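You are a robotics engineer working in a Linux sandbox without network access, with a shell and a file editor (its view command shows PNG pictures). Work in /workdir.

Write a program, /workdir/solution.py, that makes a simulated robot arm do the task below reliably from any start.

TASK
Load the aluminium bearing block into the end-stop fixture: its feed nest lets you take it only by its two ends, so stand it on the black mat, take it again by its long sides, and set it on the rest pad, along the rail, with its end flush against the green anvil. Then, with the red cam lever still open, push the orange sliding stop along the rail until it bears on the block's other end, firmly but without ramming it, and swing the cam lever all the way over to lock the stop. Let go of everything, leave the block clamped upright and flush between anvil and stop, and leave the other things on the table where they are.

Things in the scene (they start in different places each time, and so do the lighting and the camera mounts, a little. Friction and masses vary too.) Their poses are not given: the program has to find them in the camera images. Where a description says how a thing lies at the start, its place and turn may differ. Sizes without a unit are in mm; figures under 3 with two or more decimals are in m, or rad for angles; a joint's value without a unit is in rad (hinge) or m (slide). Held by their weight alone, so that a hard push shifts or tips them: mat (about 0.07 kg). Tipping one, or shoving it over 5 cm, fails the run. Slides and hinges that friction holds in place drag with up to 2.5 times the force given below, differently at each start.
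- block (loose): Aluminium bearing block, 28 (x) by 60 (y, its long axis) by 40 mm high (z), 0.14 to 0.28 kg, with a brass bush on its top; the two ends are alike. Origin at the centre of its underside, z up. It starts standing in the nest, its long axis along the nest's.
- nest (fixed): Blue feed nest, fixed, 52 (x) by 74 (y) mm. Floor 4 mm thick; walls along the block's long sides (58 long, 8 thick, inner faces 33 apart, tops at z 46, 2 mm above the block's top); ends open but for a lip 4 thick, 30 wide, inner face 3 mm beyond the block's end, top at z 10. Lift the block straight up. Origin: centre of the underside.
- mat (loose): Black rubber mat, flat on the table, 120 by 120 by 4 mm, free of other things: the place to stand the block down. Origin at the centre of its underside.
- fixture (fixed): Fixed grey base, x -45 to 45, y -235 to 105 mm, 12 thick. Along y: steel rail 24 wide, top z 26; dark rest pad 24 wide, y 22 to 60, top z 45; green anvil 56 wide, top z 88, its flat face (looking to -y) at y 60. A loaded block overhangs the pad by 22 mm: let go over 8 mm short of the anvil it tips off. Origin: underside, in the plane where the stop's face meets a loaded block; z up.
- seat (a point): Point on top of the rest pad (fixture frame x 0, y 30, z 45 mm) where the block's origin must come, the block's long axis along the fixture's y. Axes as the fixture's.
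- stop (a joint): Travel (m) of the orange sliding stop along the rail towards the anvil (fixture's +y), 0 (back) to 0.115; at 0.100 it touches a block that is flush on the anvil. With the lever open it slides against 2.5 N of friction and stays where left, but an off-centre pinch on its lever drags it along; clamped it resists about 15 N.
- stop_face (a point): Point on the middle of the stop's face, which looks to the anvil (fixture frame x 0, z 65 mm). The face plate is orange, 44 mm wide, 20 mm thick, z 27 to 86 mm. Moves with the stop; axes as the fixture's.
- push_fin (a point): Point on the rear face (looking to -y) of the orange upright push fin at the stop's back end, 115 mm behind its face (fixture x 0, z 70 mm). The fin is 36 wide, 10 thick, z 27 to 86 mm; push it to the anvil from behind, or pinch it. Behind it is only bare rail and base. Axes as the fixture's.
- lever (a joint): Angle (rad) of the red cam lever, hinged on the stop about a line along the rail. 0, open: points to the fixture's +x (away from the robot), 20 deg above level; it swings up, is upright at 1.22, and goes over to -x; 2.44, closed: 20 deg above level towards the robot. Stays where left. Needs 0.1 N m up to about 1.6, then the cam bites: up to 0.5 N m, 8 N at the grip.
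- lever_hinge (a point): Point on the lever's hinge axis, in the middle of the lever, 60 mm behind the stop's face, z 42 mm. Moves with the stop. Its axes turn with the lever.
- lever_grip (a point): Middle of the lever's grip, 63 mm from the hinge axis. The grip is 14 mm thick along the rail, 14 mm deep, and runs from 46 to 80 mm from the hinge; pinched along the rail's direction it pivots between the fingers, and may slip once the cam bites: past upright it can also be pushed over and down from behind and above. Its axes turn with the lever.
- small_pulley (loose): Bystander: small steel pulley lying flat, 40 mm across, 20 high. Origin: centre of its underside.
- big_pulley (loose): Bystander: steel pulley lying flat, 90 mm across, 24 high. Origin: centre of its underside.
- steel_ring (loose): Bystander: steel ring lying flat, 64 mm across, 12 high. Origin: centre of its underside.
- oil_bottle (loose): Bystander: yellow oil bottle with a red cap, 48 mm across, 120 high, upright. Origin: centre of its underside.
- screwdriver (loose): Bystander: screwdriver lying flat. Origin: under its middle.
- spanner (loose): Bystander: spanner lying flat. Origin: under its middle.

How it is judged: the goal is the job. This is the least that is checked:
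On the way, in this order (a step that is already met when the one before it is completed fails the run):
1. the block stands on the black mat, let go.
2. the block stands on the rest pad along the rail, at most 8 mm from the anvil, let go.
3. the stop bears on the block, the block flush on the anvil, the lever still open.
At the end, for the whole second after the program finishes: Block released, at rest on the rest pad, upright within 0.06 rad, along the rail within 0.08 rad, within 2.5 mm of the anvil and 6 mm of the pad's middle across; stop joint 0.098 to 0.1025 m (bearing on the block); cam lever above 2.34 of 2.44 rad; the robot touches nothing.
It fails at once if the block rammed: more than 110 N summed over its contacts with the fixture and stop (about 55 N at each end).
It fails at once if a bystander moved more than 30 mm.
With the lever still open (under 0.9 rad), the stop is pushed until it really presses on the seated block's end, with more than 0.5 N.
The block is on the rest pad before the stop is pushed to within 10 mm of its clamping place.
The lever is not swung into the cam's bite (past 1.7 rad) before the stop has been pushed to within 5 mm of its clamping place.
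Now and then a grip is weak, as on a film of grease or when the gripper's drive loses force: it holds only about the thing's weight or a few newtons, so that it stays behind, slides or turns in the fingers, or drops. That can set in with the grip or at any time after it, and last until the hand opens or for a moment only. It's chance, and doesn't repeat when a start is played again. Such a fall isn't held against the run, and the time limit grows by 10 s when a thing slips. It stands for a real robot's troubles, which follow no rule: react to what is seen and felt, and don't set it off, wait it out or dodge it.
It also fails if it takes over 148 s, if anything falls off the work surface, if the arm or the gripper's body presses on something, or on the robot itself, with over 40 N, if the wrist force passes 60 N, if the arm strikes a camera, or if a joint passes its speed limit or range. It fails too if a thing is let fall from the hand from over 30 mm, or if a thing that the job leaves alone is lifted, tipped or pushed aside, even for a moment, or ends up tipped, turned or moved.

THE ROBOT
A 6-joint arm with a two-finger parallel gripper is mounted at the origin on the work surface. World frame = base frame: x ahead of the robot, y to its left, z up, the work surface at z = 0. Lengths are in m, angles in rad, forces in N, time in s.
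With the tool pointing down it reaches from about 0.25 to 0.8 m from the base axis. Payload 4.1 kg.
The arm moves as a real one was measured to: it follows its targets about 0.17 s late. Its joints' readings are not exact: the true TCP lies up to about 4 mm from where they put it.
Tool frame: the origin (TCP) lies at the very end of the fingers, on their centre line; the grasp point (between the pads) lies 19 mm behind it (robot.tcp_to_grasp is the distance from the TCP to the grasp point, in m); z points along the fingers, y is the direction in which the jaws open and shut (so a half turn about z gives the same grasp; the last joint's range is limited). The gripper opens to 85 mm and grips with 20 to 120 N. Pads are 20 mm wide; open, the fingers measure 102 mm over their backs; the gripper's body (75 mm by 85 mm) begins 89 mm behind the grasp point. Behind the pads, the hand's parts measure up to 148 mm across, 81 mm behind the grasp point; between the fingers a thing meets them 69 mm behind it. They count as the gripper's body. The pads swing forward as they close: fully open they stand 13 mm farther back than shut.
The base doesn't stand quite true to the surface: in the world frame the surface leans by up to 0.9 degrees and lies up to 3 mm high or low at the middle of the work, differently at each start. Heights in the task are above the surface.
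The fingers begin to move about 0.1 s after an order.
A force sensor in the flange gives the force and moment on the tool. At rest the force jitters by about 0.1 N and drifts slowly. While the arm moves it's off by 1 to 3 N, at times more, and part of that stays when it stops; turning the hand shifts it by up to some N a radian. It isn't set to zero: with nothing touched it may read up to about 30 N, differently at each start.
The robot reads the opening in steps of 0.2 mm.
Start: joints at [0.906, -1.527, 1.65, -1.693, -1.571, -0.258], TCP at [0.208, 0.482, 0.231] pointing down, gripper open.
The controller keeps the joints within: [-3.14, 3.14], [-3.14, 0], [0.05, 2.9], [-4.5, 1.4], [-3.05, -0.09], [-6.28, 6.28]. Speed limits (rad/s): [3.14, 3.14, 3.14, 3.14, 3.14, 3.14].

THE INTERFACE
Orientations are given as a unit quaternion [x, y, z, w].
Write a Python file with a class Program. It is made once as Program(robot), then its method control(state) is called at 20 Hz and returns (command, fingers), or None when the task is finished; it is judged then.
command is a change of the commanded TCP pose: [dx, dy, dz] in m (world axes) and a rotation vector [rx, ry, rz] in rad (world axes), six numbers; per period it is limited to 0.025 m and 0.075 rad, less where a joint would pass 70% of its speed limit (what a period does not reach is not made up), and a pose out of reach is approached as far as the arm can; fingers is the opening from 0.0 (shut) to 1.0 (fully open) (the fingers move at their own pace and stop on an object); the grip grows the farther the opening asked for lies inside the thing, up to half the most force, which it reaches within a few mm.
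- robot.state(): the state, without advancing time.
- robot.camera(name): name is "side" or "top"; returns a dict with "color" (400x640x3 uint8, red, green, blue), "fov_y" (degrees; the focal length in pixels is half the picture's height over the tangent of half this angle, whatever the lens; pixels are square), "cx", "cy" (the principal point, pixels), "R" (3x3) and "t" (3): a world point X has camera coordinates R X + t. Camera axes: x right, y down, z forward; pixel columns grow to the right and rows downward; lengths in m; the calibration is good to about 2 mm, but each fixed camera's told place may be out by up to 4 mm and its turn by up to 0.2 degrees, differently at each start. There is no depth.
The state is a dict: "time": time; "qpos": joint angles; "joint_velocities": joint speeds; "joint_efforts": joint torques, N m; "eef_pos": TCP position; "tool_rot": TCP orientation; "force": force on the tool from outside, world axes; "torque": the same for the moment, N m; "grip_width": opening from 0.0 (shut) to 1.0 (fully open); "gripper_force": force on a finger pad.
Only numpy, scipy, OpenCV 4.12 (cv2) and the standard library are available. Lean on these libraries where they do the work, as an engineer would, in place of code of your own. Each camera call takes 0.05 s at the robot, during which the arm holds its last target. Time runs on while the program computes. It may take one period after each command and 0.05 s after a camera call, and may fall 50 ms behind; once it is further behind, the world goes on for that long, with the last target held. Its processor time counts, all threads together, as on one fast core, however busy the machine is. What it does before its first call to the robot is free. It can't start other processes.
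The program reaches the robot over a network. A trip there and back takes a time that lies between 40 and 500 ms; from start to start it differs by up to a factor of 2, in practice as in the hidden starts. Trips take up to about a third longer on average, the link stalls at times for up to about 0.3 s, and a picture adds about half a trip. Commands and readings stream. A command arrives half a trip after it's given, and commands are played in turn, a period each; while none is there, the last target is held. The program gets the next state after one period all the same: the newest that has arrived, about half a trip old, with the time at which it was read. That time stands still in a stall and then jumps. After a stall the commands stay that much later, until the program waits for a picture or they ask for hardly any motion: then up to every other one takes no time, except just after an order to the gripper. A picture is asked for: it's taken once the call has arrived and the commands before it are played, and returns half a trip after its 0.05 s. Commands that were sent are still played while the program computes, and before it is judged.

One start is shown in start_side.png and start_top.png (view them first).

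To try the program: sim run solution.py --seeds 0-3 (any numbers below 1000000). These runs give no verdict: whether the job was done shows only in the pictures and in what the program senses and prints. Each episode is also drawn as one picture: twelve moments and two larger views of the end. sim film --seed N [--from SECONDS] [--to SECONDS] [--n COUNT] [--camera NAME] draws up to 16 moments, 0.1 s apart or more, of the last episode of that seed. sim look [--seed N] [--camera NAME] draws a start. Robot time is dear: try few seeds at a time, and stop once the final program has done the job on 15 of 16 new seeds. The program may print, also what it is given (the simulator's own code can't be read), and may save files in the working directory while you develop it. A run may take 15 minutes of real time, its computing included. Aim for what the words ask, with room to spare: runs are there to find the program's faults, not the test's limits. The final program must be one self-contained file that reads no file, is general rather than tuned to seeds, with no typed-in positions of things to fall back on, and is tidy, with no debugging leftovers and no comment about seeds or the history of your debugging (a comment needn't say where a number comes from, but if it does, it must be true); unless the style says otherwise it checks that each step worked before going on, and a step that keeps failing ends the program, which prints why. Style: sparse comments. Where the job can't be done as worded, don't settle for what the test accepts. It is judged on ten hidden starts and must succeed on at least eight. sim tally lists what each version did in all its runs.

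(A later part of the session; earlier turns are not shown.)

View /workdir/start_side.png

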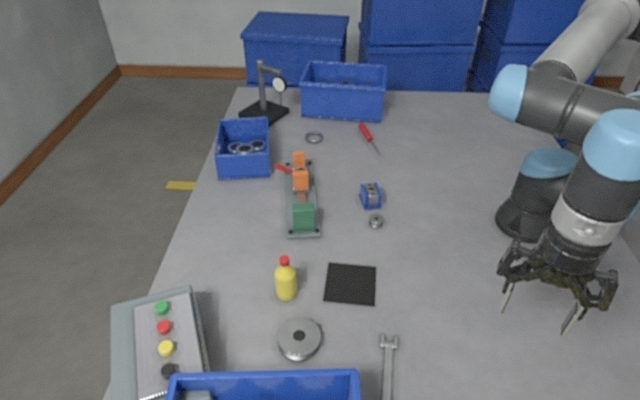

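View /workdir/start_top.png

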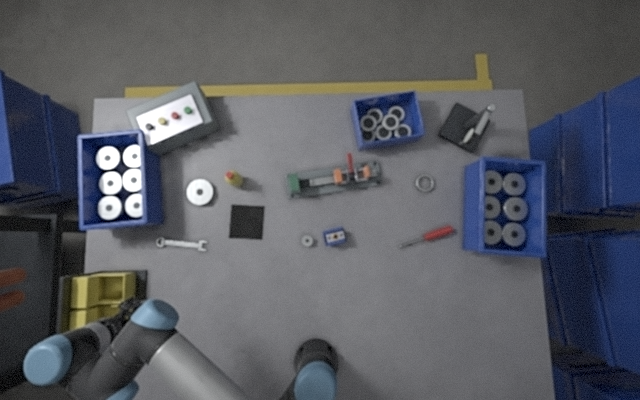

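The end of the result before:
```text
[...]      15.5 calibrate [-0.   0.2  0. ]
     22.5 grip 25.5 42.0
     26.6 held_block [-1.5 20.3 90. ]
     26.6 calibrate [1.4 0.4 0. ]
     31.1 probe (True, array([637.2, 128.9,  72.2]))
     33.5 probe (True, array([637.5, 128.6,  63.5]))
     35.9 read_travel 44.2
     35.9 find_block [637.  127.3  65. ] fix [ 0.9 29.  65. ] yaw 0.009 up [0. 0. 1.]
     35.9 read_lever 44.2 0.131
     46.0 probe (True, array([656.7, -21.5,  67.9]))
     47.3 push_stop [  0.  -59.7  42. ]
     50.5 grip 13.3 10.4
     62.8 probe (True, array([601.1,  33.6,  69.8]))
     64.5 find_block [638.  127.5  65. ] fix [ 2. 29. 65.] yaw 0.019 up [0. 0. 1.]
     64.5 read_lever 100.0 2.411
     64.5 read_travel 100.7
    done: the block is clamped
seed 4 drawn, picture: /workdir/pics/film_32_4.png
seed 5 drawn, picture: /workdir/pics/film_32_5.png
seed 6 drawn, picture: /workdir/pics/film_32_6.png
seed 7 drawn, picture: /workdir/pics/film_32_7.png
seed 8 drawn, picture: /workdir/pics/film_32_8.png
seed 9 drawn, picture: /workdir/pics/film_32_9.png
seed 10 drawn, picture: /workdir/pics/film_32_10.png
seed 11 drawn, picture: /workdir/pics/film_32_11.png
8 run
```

```bash
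cd /workdir; cat > t7.py <<'E'
import pickle,sys
from solution import *
np.set_printoptions(precision=2,suppress=True,linewidth=200)
def load(s):
    d=pickle.load(open(f'data/r{s}.pkl','rb')); sh=d['shots']; pairs=[];held=[];i=0
    while i<len(sh):
        if sh[i][0]=='top': pairs.append([View(sh[i][2]),View(sh[i+1][2])]); i+=2
        else: held.append(View(sh[i][2])); i+=1
    return d,pairs,held
def crop(v,p,w,size=330):
    u=v.project(p).astype(int); return (cv2.resize(v.rgb[u[1]-w:u[1]+w,u[0]-w:u[0]+w],(size,size),interpolation=cv2.INTER_CUBIC)*130).clip(0,255).astype('u1')
if __name__=='__main__':
    rows=[]
    for s in map(int,sys.argv[1:]):
        d,P,H=load(s); S=Scene(P[0]); m=point(S.mat,0,0,44); f=point(S.fixture,0,30,85)
        rows.append(np.hstack([crop(P[1][0],m,25),crop(P[1][1],m,30),crop(H[0],f,35),crop(P[-2][0],f,25),crop(P[-1][0],f,30),crop(P[-1][1],f-np.array([0,.04,0]),45)]))
        S.views=P[1]; print(s,'mat',[spot_top_face(v,m,yawed(S.fixture.R,[-.1,0,.1]),12)[0] for v in S.near(m)])
        for k in(-2,-1):
            S.views=P[k]; r=[spot_top_face(v,f,[S.fixture.R],12) for v in S.near(f)]; print('   pad',[(round(a,2),within(S.fixture,b.p)) for a,b in r])
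        r=spot_top_face(S.near(f,[H[0]]*2)[1],f+np.array([0,-.007,.025]),[S.fixture.R],14); print('   held',r[0],within(S.fixture,r[1].p))
    cv2.imwrite('pics/o.png',np.vstack(rows)[...,::-1])
E
python3 t7.py 5 6 7 8 9;  python3 lg.py data/r4.pkl 73.5 79 4;python3 lg.py data/r7.pkl 22 45 10
```

View /workdir/pics/o.png

```text
5 mat [0.8612828254699707, 0.870155930519104]
   pad [(0.88, array([ 2., 30., 85.])), (0.89, array([-0., 29., 85.]))]
   pad [(0.84, array([ 2., 31., 85.])), (0.81, array([-0., 29., 85.]))]
   held 0.5751802921295166 [ -1.54  19.02 110.  ]
6 mat [0.8191006183624268, 0.600114107131958]
   pad [(0.82, array([ 1., 27., 85.])), (0.64, array([ 0., 24., 85.]))]
   pad [(0.8, array([ 0., 30., 85.])), (0.6, array([ 0., 26., 85.]))]
   held 0.48950666189193726 [ -0.63  16.03 110.  ]
7 mat [0.8509002923965454, 0.6218990683555603]
   pad [(0.81, array([ 2., 31., 85.])), (0.73, array([ 1., 29., 85.]))]
   pad [(0.75, array([ 2., 31., 85.])), (0.71, array([ 1., 29., 85.]))]
   held 0.6972701549530029 [ -0.33  30.01 110.  ]
8 mat [0.8352224230766296, 0.8305062651634216]
   pad [(0.86, array([ 0., 32., 85.])), (0.79, array([-0., 29., 85.]))]
   pad [(0.82, array([ 0., 33., 85.])), (0.69, array([ 0., 30., 85.]))]
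   held 0.6847021579742432 [ -1.84  24.05 110.  ]
9 mat [0.8519952297210693, 0.5796746611595154]
   pad [(0.7, array([-0., 32., 85.])), (0.67, array([-1., 32., 85.]))]
   pad [(0.65, array([-0., 32., 85.])), (0.62, array([-1., 32., 85.]))]
   held 0.534011721611023 [  2.3   17.01 110.  ]
73.58 [604.3  38.4  77.6] [ 2.2 -0.0  2.8] [0.0 0.0 0.0] [0.0 0.0 0.0] cmd 0.0 w -0.0 F 3.5
73.82 [604.3  38.4  77.6] [ 2.2 -0.0  2.8] [-0.1 -0.2  0.1] [ 0.1  0.2 -0.0] cmd 0.0 w -0.0 F 3.6
74.03 [604.0  38.4  77.0] [ 2.2 -0.0  2.9] [-0.9 -0.3  0.4] [0.1 2.4 0.1] cmd 0.0 w -0.0 F 3.3
74.23 [603.7  38.4  76.3] [ 2.1 -0.0  2.9] [-1.6 -0.2  1.4] [-0.1  4.4 -0.0] cmd 0.0 w -0.0 F 3.7
74.42 [603.4  38.4  75.8] [ 2.1 -0.0  2.9] [-2.2 -0.4  0.9] [-0.3  5.6  0.0] cmd 0.0 w -0.0 F 3.4
74.62 [603.3  38.4  75.5] [ 2.1 -0.0  2.9] [-2.1 -0.3  1.4] [-0.4  6.3  0.1] cmd 0.0 w -0.0 F 3.5
74.80 [603.1  38.4  75.0] [ 2.1 -0.0  2.9] [-2.5 -0.6  2.2] [-0.4  7.6  0.1] cmd 0.0 w -0.0 F 3.8
75.04 [603.0  38.4  74.8] [ 1.7 -0.1  2.3] [-3.3 -0.3  2.0] [-0.4  9.2  0.1] cmd 0.0 w -0.0 F 3.8
75.22 [602.7  38.4  74.1] [ 1.9 -0.0  2.6] [-3.3 -0.7  2.6] [-0.5 10.2  0.1] cmd 0.0 w -0.0 F 3.8
75.44 [602.4  38.4  73.6] [ 2.0 -0.0  2.9] [-3.3 -0.7  1.6] [-0.5 10.2  0.1] cmd 0.0 w -0.0 F 3.3
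75.62 [602.2  38.4  73.1] [ 2.0 -0.0  2.9] [-3.4 -0.3  2.0] [-0.6 10.5  0.2] cmd 0.0 w -0.0 F 3.5
75.84 [602.0  38.3  72.7] [ 2.0 -0.0  2.9] [-3.9 -0.6  2.4] [-0.6 11.5  0.2] cmd 0.0 w -0.0 F 3.6
76.04 [601.8  38.3  72.2] [ 2.0 -0.1  2.9] [-4.1 -0.4  5.9] [-0.1 12.8  0.1] cmd 0.0 w -0.0 F 5.0
76.22 [601.7  38.3  72.0] [ 2.0 -0.1  2.9] [-4.4 -0.0  8.9] [ 0.3 13.8  0.1] cmd 0.0 w -0.0 F 6.4
76.37 [601.6  38.3  71.9] [ 2.1 -0.1  2.9] [-4.8 -0.2 10.9] [ 0.6 15.3  0.1] cmd 0.0 w -0.0 F 7.3
76.62 [601.5  38.3  71.7] [ 2.1 -0.1  2.9] [-5.6 -0.1 14.7] [ 1.3 16.9  0.0] cmd 0.0 w -0.0 F 9.1
76.84 [601.5  38.3  71.5] [ 2.1 -0.1  2.9] [-6.3  0.1 17.8] [ 1.7 19.5  0.1] cmd 0.0 w -0.0 F 10.4
77.03 [601.4  38.3  71.5] [ 2.1 -0.1  2.9] [-6.6  0.3 19.0] [ 2.0 20.3  0.1] cmd 0.0 w -0.0 F 11.0
77.24 [601.4  38.3  71.4] [ 2.1 -0.1  2.9] [-6.9  0.3 20.2] [ 2.2 21.3  0.0] cmd 0.0 w -0.0 F 11.5
77.40 [601.4  38.3  71.3] [ 2.1 -0.1  2.9] [-6.3  0.4 20.5] [ 2.3 19.7  0.1] cmd 0.0 w -0.0 F 11.5
77.63 [601.4  38.3  88.3] [  2.1  -0.1 -14.2] [-6.7  0.5 22.1] [ 2.5 21.8  0.1] cmd 0.0 w -0.0 F 12.3
77.83 [601.4  38.3 133.0] [  2.1  -0.1 -58.9] [-7.0  0.5 22.5] [ 2.5 22.1  0.0] cmd 0.0 w -0.0 F 12.5
78.03 [599.5  38.3 150.2] [  3.9  -0.1 -76.1] [-7.1  0.5 23.0] [ 2.6 22.4  0.2] cmd 0.0 w -0.0 F 12.7
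78.21 [561.2  38.3 153.6] [ 42.1  -0.1 -78.8] [2.1 0.1 3.4] [ 1.0 -7.4  0.0] cmd 0.0 w -0.0 F 5.3
78.42 [488.9  38.3 160.2] [112.5  -0.0 -65.3] [-10.0  -0.1  -4.9] [-1.7 28.7  0.1] cmd 0.0 w 0.0 F 0.0
78.60 [403.4  38.3 167.9] [198.4  -0.1 -37.5] [-10.1  -0.6  -3.0] [-1.7 28.7  0.2] cmd 0.0 w 0.0 F 0.0
78.82 [325.9  38.3 174.9] [268.5  -0.1 -26.3] [-8.7 -1.4 -4.1] [-1.7 27.0  0.2] cmd 0.0 w 0.0 F 0.0
22.12 [ 377.6 -294.6   21.4] [ 0.1 -0.2 18.7] [0.0 0.0 0.0] [0.0 0.0 0.0] cmd 56.0 w 56.1 F 0.0
22.62 [ 377.6 -294.6   21.4] [-0.0  0.0  0.1] [-0.4  0.9  0.6] [ 0.1 -0.1  0.1] cmd 56.0 w 56.1 F 0.0
23.12 [ 377.6 -294.6   21.4] [ 0.0 -0.0  0.0] [-0.3  0.9  0.6] [ 0.2 -0.2  0.1] cmd 42.5 w 56.1 F 0.0
23.62 [ 377.6 -294.6   21.4] [0.0 0.0 0.0] [-0.1  1.0  0.2] [ 0.2 -0.2  0.1] cmd 27.5 w 42.6 F 0.0
24.12 [ 377.6 -294.6   21.4] [-0.1 -0.0  0.0] [-4.1  1.2  2.5] [1.7 9.6 0.3] cmd 24.6 w 28.5 F 1.3
24.59 [ 377.6 -294.6   21.4] [-0.0 -0.0  0.0] [-0.7  0.8  0.7] [-0.2  0.7  0.1] cmd 36.1 w 27.5 F 5.9
25.12 [ 377.6 -294.6   50.4] [ -0.0  -0.0 -29.0] [-0.8  0.5  0.1] [ 0.1  0.0 -0.0] cmd 41.3 w 29.2 F 0.0
25.62 [ 375.5 -294.6  150.6] [   2.0    0.2 -118.1] [-0.7  0.3 -1.3] [0.3 0.1 0.1] cmd 41.3 w 41.4 F 0.0
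26.07 [ 272.1 -294.6  179.4] [106.0  -0.8 -42.8] [-0.4  0.5  0.7] [ 0.1 -0.2 -0.0] cmd 41.3 w 41.4 F 0.0
28.64 [ 362.1 -296.2  154.7] [-92.1   1.6  25.3] [0.3 0.6 0.1] [ 0.1 -0.2  0.0] cmd 56.0 w 41.4 F 0.0
29.15 [ 379.1 -296.5  113.8] [-40.6  -0.2  47.9] [-0.6  0.6 -0.4] [ 0.1 -0.6  0.0] cmd 56.0 w 56.1 F 0.0
29.66 [ 379.1 -296.5   29.2] [-0.0 -0.3 96.9] [-1.0 -0.1  1.1] [ 0.1 -0.1 -0.0] cmd 56.0 w 56.1 F 0.0
30.14 [ 379.1 -296.5   21.4] [ 0.2 -0.2 25.5] [-0.6  0.5  0.4] [ 0.0 -0.1  0.0] cmd 56.0 w 56.1 F 0.0
30.66 [ 379.1 -296.5   21.4] [-0.0  0.0  0.1] [-0.6  1.0  0.5] [ 0.1 -0.0  0.0] cmd 56.0 w 56.1 F 0.0
31.14 [ 379.1 -296.5   21.4] [-0.0 -0.0  0.0] [-0.6  1.3  0.4] [ 0.1 -0.2  0.0] cmd 44.0 w 56.1 F 0.0
31.63 [ 379.1 -296.5   21.4] [-0.0  0.0 -0.0] [-0.7  0.9  0.6] [ 0.0 -0.0  0.0] cmd 29.0 w 45.6 F 0.0
32.15 [ 379.1 -296.5   21.4] [-0.1 -0.0 -0.0] [-1.9  1.2  1.3] [0.6 3.6 0.1] cmd 24.6 w 30.6 F 0.6
32.66 [ 379.1 -296.5   26.8] [-0.0 -0.1 -5.1] [-4.7  4.2 10.1] [10.3 11.9  0.2] cmd 24.6 w 25.5 F 41.5
33.15 [ 379.1 -296.5   78.2] [ -0.1   0.2 -54.6] [-0.4  0.5 -1.8] [ 0.0 -0.1  0.1] cmd 24.6 w 25.5 F 40.8
33.65 [ 385.3 -280.5   87.4] [ -6.2 -16.0 -20.7] [-1.3  1.1 -2.3] [ 0.2 -0.0 -0.0] cmd 24.6 w 25.3 F 37.9
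34.16 [ 416.6 -200.1   87.4] [-34.2 -87.8  -0.3] [-0.8 -0.0 -1.2] [-0.7  0.1  0.1] cmd 24.6 w 25.3 F 38.1
34.66 [460.3 -87.5  87.4] [ -51.2 -132.6   -0.1] [-0.6 -0.1 -1.6] [-0.3  0.0  0.0] cmd 24.6 w 25.3 F 38.1
35.16 [501.0  17.1  87.4] [ -50.0 -130.0   -0.1] [-0.1 -0.1 -1.6] [-0.1  0.1 -0.0] cmd 24.6 w 25.3 F 38.1
35.62 [522.8  73.3  87.4] [-33.0 -86.1  -0.1] [-0.6  1.2 -1.1] [ 0.4 -0.3 -0.0] cmd 24.6 w 25.3 F 38.1
36.16 [570.2  77.4  87.4] [-50.7 -12.6  -0.1] [-0.1  0.2 -1.1] [ 0.7 -0.5 -0.1] cmd 24.6 w 25.3 F 38.1
36.64 [608.4  79.2  87.4] [-59.3  -2.9   0.1] [-1.7  0.4 -1.8] [0.1 0.4 0.1] cmd 24.6 w 25.3 F 38.1
37.15 [608.4  79.2  87.4] [-2.0 -0.1 -0.2] [ 0.1  0.8 -1.6] [ 0.2 -0.8  0.0] cmd 24.6 w 25.3 F 38.1
38.28 [608.1  79.1  86.9] [0.2 0.0 0.3] [-0.5  0.7 -1.5] [ 0.1 -0.2 -0.1] cmd 27.5 w 25.3 F 38.1
38.78 [608.1  79.1  72.4] [-0.0  0.0 14.6] [-0.2  0.8 -1.1] [ 0.0 -0.3  0.1] cmd 27.5 w 27.5 F 5.6
39.29 [608.1  79.1  72.4] [ 0.0 -0.0  0.7] [-1.3  0.1  4.4] [-0.5  2.1  0.1] cmd 27.5 w 27.5 F 6.1
39.77 [608.1  79.1  78.4] [ 0.3 -0.1 -5.4] [-1.8  0.2  7.1] [-0.4  3.2  0.2] cmd 24.6 w 27.5 F 6.3
40.29 [608.1  79.1  78.4] [-0.1  0.0 -0.9] [-0.7  0.8 -1.7] [ 0.3 -0.0  0.1] cmd 24.6 w 25.3 F 38.1
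40.79 [608.0  81.2  78.4] [-0.0 -2.1 -0.2] [-0.1  0.7 -2.0] [ 0.2 -0.2 -0.1] cmd 24.6 w 25.3 F 38.1
41.27 [607.9  83.4  78.4] [ 0.0 -3.0 -0.2] [-0.5  0.5 -1.4] [ 0.0 -0.3  0.0] cmd 24.6 w 25.3 F 38.1
41.79 [607.8  85.9  78.4] [ 0.0 -3.0 -0.2] [-0.1  0.5 -1.6] [ 0.1 -0.2  0.0] cmd 24.6 w 25.3 F 38.1
42.26 [607.7  88.4  78.4] [ 0.0 -3.0 -0.2] [-0.3  0.3 -1.5] [-0.1 -0.2 -0.1] cmd 24.6 w 25.3 F 38.1
42.79 [607.6  91.1  78.4] [ 0.0 -3.0 -0.2] [-0.4  0.4 -1.5] [ 0.0 -0.2 -0.0] cmd 24.6 w 25.3 F 38.1
43.26 [607.6  89.8  78.4] [-0.1  0.2 -0.1] [-0.4 -4.6 -1.3] [-15.1   0.2   0.7] cmd 24.6 w 25.3 F 38.1
43.79 [607.6  89.8  76.8] [-0.1  0.5  1.5] [ -1.2 -15.5  -0.8] [-48.2   1.9   2.4] cmd 27.5 w 25.3 F 38.1
44.29 [607.6  89.8  70.4] [-0.1 -0.1  7.8] [-0.1 -0.7 -1.2] [-3.1 -0.2  0.2] cmd 27.5 w 27.5 F 5.6
44.78 [607.6  89.8  70.0] [ 0.6 -0.1  1.8] [-2.7  0.5 13.1] [-0.5  6.6  0.1] cmd 46.5 w 27.5 F 7.0
```

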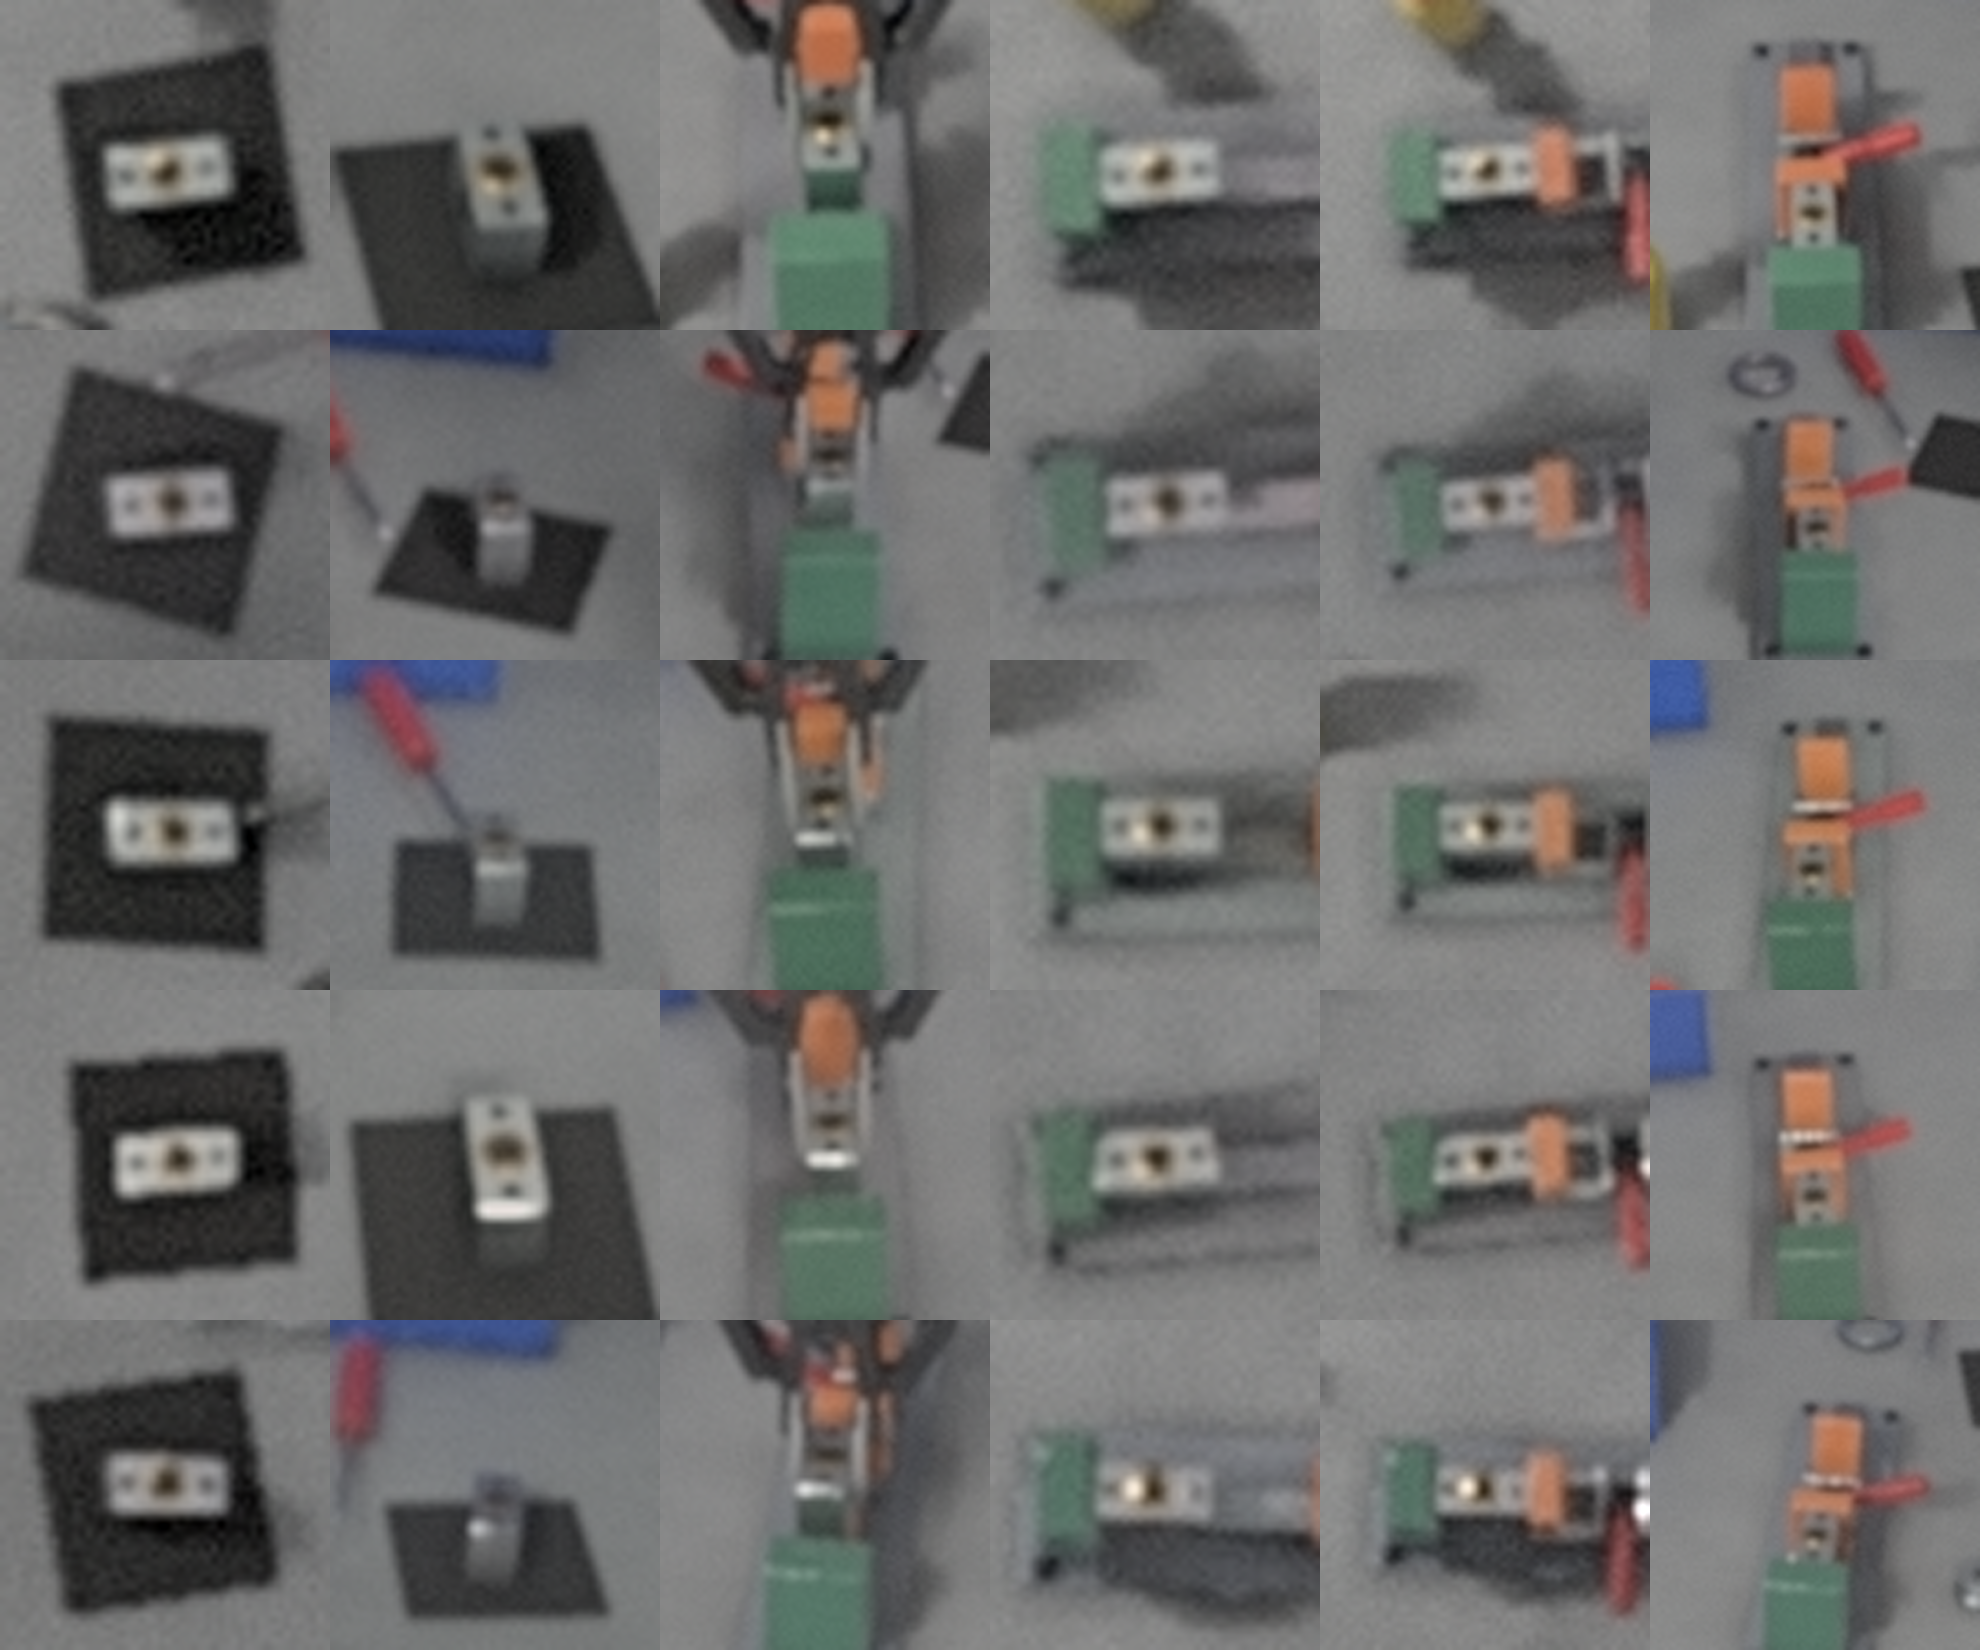

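```bash
cd /workdir; python3 lg.py data/r6.pkl 33.5 39 4;  python3 lg.py data/r4.pkl 69 74 6; cat > t8.py <<'E'
from t7 import *
import solution
D=[load(s)[1] for s in range(12)]
for gw,foc in((.3,("anvil","stop","lever")),(.1,("anvil","stop","lever")),(.03,("anvil","stop","lever")),(.1,("anvil","stop")),(.1,("anvil","stop","lever","base"))):
    R=[]
    for P in D:
        f=spot_fixture(P[0][0])+[.2]; r=[]; ya=[]
        for c in(0,1):
            f=fit([P[0][c]],lambda p:placed(fixture_boxes(*p[3:]),*on_table(*p[:3])),f,[MM,MM,.01,MM,.02],foc,gw); F=on_table(*f[:3]); ya.append(f[2])
            b=fit([P[-1][c]],lambda p:placed(fixture_boxes(.1,2.44)+placed(BLOCK,EYE,np.r_[p,.065]),*F),[0,.03],[MM,MM],("bush","hole"),1)
            r+=list(b*1e3-(0,30))
            if c==0: t=fit([P[-1][0]],lambda p:placed(fixture_boxes(p[0],2.44)+placed(BLOCK,EYE,np.r_[b,.065]),*F),[.1],[MM],("stop",),gw)[0]*1e3-100
        R.append([r[0]-r[2],r[1],r[3],t,t-r[1],(ya[0]-ya[1])*1e3,r[2]])
    R=np.array(R); print(gw,foc,'\n  mean',R.mean(0),'\n  std ',R.std(0),'\n  max ',np.abs(R-R.mean(0)).max(0))
E
OMP_NUM_THREADS=1 python3 t8.py
```

```text
33.56 [543.9 -72.6  72.4] [ 0.1 -3.0 -0.2] [0.0 0.0 0.0] [0.0 0.0 0.0] cmd 24.6 w 25.7 F 43.3
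33.78 [543.8 -71.7  72.4] [ 0.1 -3.0 -0.2] [-0.2  0.5 -0.1] [-0.0  0.0  0.1] cmd 24.6 w 25.7 F 43.3
33.98 [543.7 -71.2  72.4] [ 0.1 -3.0 -0.2] [0.0 0.2 0.1] [-0.1  0.0  0.0] cmd 24.6 w 25.7 F 43.3
34.18 [543.6 -70.1  72.4] [ 0.1 -3.0 -0.2] [ 0.2 -1.0  0.2] [-3.7 -0.4  0.2] cmd 24.6 w 25.7 F 43.3
34.38 [543.6 -69.5  72.4] [ 0.2 -3.0 -0.1] [ 0.6 -2.7  0.3] [-9.3 -0.9  0.3] cmd 24.6 w 25.7 F 43.1
34.58 [543.5 -68.9  72.4] [ 0.2 -3.0 -0.1] [ 0.5 -2.8  0.5] [-9.3 -0.9  0.4] cmd 24.6 w 25.7 F 42.8
34.78 [543.4 -67.9  72.4] [ 0.2 -3.0 -0.1] [ 0.1 -2.8  0.0] [-9.1 -1.0  0.4] cmd 24.6 w 25.7 F 42.3
34.99 [543.4 -67.2  72.4] [ 0.2 -3.0 -0.1] [ 0.0 -2.7  0.3] [-9.0 -1.1  0.6] cmd 24.6 w 25.7 F 41.9
35.13 [543.6 -70.1  72.4] [-0.1  0.4 -0.1] [-0.1 -2.7  0.3] [-8.9 -0.9  0.5] cmd 24.6 w 25.7 F 41.6
35.37 [543.6 -70.1  72.4] [-0.2  1.3 -0.1] [-0.2 -2.6  0.2] [-8.6 -0.9  0.4] cmd 24.6 w 25.7 F 41.2
35.53 [543.6 -70.1  71.4] [-0.3  1.9  0.9] [ 0.1 -2.7  0.1] [-8.5 -0.9  0.5] cmd 27.5 w 25.7 F 40.9
35.76 [543.6 -70.1  69.6] [-0.2  0.9  2.6] [-0.0  0.5 -0.4] [-0.1 -0.1 -0.0] cmd 27.5 w 25.7 F 40.8
35.98 [543.6 -70.1  68.2] [-0.2  0.1  4.0] [-0.3  0.7 -0.5] [ 0.1 -0.1 -0.2] cmd 27.5 w 25.5 F 42.8
36.16 [543.6 -70.1  68.0] [-0.1  0.1  4.0] [-0.1  0.7 -0.3] [ 0.1 -0.2 -0.1] cmd 27.5 w 27.5 F 6.8
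36.38 [543.6 -70.1  66.4] [-0.2  0.1  3.8] [-0.2  0.4 -0.1] [ 0.1 -0.1 -0.0] cmd 27.5 w 27.5 F 6.8
36.57 [543.6 -70.1  64.8] [-0.2  0.1  3.9] [-0.1  0.7 -0.4] [0.1 0.0 0.0] cmd 27.5 w 27.5 F 6.8
36.78 [543.6 -70.1  64.0] [-0.2  0.1  4.0] [ 0.0  0.7 -0.0] [ 0.2 -0.2 -0.1] cmd 27.5 w 27.5 F 6.8
36.98 [543.6 -70.1  63.1] [-0.2  0.1  3.8] [-0.2  0.6 -0.0] [ 0.0 -0.0 -0.1] cmd 27.5 w 27.5 F 6.8
37.15 [543.6 -70.1  61.6] [-0.2  0.1  4.0] [-0.2  0.3  0.1] [ 0.1 -0.1 -0.1] cmd 27.5 w 27.5 F 6.8
37.38 [543.6 -70.1  60.1] [-0.2  0.1  4.0] [-0.0  0.4 -0.5] [ 0.1 -0.0 -0.1] cmd 27.5 w 27.5 F 6.8
37.58 [543.6 -70.1  59.8] [0.0 0.0 4.0] [-1.6  1.1  7.2] [1.9 5.1 0.0] cmd 29.0 w 27.5 F 7.5
37.75 [543.6 -70.1  59.8] [ 0.5 -0.1  3.6] [-3.1  1.8 17.6] [ 4.3 10.8  0.0] cmd 46.5 w 27.5 F 8.6
37.99 [543.6 -70.1  59.8] [ 0.9 -0.3  2.6] [-4.5  1.8 24.6] [ 3.6 15.2 -0.1] cmd 50.0 w 27.5 F 10.3
38.18 [543.6 -70.1  67.6] [ 0.9 -0.4 -6.1] [-1.8 -0.0 10.5] [-0.8  4.7 -0.1] cmd 50.0 w 28.1 F 2.8
38.39 [543.6 -70.1 111.0] [ -0.0   0.0 -51.2] [0.0 0.3 2.5] [ 0.1 -0.1  0.0] cmd 50.0 w 39.8 F 0.0
38.58 [543.6 -70.1 147.9] [ -0.0   0.0 -88.1] [-0.1  0.5  2.7] [ 0.1  0.0 -0.0] cmd 50.0 w 50.1 F 0.0
38.79 [525.3 -70.1 152.0] [ 18.1   0.1 -89.7] [-0.5  0.8  0.7] [-0.1 -0.1 -0.1] cmd 50.0 w 50.1 F 0.0
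38.98 [459.6 -70.1 159.2] [ 84.1  -0.0 -72.0] [-0.2  0.5  0.5] [-0.2 -0.3  0.0] cmd 50.0 w 50.1 F 0.0
69.14 [676.7  40.8 104.8] [-13.3  -0.5  -4.1] [0.0 0.0 0.0] [0.0 0.0 0.0] cmd 0.0 w 25.9 F 0.0
69.44 [676.7  40.8 104.8] [-0.6 -0.0 -0.2] [-0.8 -0.1 -0.2] [-0.1  0.6  0.1] cmd 0.0 w 0.2 F 0.0
69.69 [673.8  40.7 105.6] [ 2.8  0.1 -0.8] [-0.9  0.1 -0.3] [-0.1  0.7 -0.0] cmd 0.0 w 0.0 F 0.0
70.03 [665.1  40.4 107.0] [11.6  0.4 -2.2] [-0.8  0.1 -0.1] [-0.1  0.7  0.0] cmd 0.0 w 0.0 F 0.0
70.33 [656.3  40.1 107.3] [20.2  0.6 -2.4] [-0.5  0.2 -0.2] [-0.0  0.5  0.0] cmd 0.0 w 0.0 F 0.0
70.57 [647.5  39.8 106.4] [24.1  0.8 -0.4] [-0.7  0.5 -0.6] [-0.2  0.6  0.0] cmd 0.0 w 0.0 F 0.0
70.93 [638.9  39.5 104.3] [22.4  0.7  3.0] [ 3.1  0.2 -1.9] [ 0.4 -9.2  0.0] cmd 0.0 w 0.0 F 1.4
71.22 [630.7  39.3 101.1] [22.3  0.7  5.9] [ 3.2  0.4 -2.1] [  0.7 -10.0   0.0] cmd 0.0 w 0.0 F 1.4
71.53 [623.0  39.0  96.8] [21.1  0.7  8.9] [ 4.5  0.5 -2.6] [  0.9 -13.1  -0.0] cmd 0.0 w 0.0 F 1.7
71.84 [616.0  38.8  91.4] [20.6  0.7 12.0] [ 6.7  1.0 -1.3] [  1.7 -20.8  -0.2] cmd 0.0 w 0.0 F 2.7
72.12 [609.7  38.6  85.2] [19.7  0.6 15.1] [ 8.5  0.9 -1.6] [  2.2 -27.6  -0.3] cmd 0.0 w 0.0 F 3.3
72.42 [605.1  38.4  79.4] [17.0  0.5 16.5] [10.2  0.8 -0.7] [  2.4 -32.0  -0.2] cmd 0.0 w 0.0 F 3.7
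72.72 [605.1  38.4  79.4] [10.4  0.3 11.3] [10.3  0.8  2.1] [  2.4 -31.4  -0.1] cmd 0.0 w -0.0 F 3.9
73.04 [605.1  38.4  79.4] [4.0 0.1 4.3] [10.1  0.9  3.1] [  2.1 -30.3  -0.2] cmd 0.0 w -0.0 F 3.7
73.30 [604.8  38.4  78.7] [ 1.8 -0.0  1.9] [9.2 1.0 2.9] [  1.6 -27.9  -0.2] cmd 0.0 w -0.0 F 3.5
73.58 [604.3  38.4  77.6] [ 2.2 -0.0  2.8] [9.3 1.1 3.2] [  1.6 -28.0  -0.2] cmd 0.0 w -0.0 F 3.5
73.94 [604.1  38.4  77.3] [ 2.2 -0.0  2.8] [8.8 1.0 4.1] [  1.7 -26.9  -0.1] cmd 0.0 w -0.0 F 3.7
0.3 ('anvil', 'stop', 'lever') 
  mean [ 0.36  0.14 -1.13  1.83  1.69  0.42  0.42] 
  std  [1.13 1.04 1.51 1.54 1.64 7.16 0.76] 
  max  [ 2.28  1.77  3.46  3.56  4.73 20.82  1.6 ]
0.1 ('anvil', 'stop', 'lever') 
  mean [-0.22 -0.26 -0.58  0.35  0.61  3.38  0.24] 
  std  [1.31 1.03 0.9  0.85 0.79 3.68 0.86] 
  max  [3.6  2.8  2.31 1.39 1.87 7.4  1.91]
0.03 ('anvil', 'stop', 'lever') 
  mean [-0.25 -0.69 -0.52 -0.07  0.62  3.24  0.21] 
  std  [1.18 0.69 0.8  0.78 0.67 3.82 0.92] 
  max  [3.03 1.2  1.95 1.68 1.72 6.82 1.98]
0.1 ('anvil', 'stop') 
  mean [-0.14 -0.49 -0.55  0.51  1.    2.24  0.19] 
  std  [0.85 0.76 0.89 0.88 1.04 3.99 0.85] 
  max  [1.91 1.18 2.32 1.46 2.63 6.68 1.82]
0.1 ('anvil', 'stop', 'lever', 'base') 
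  mean [ 0.55  0.64 -1.17  1.28  0.64 -1.16  0.17] 
  std  [1.66 0.97 1.65 0.8  0.89 5.02 1.09] 
  max  [ 3.78  2.25  4.48  1.84  2.19 11.56  2.49]
```

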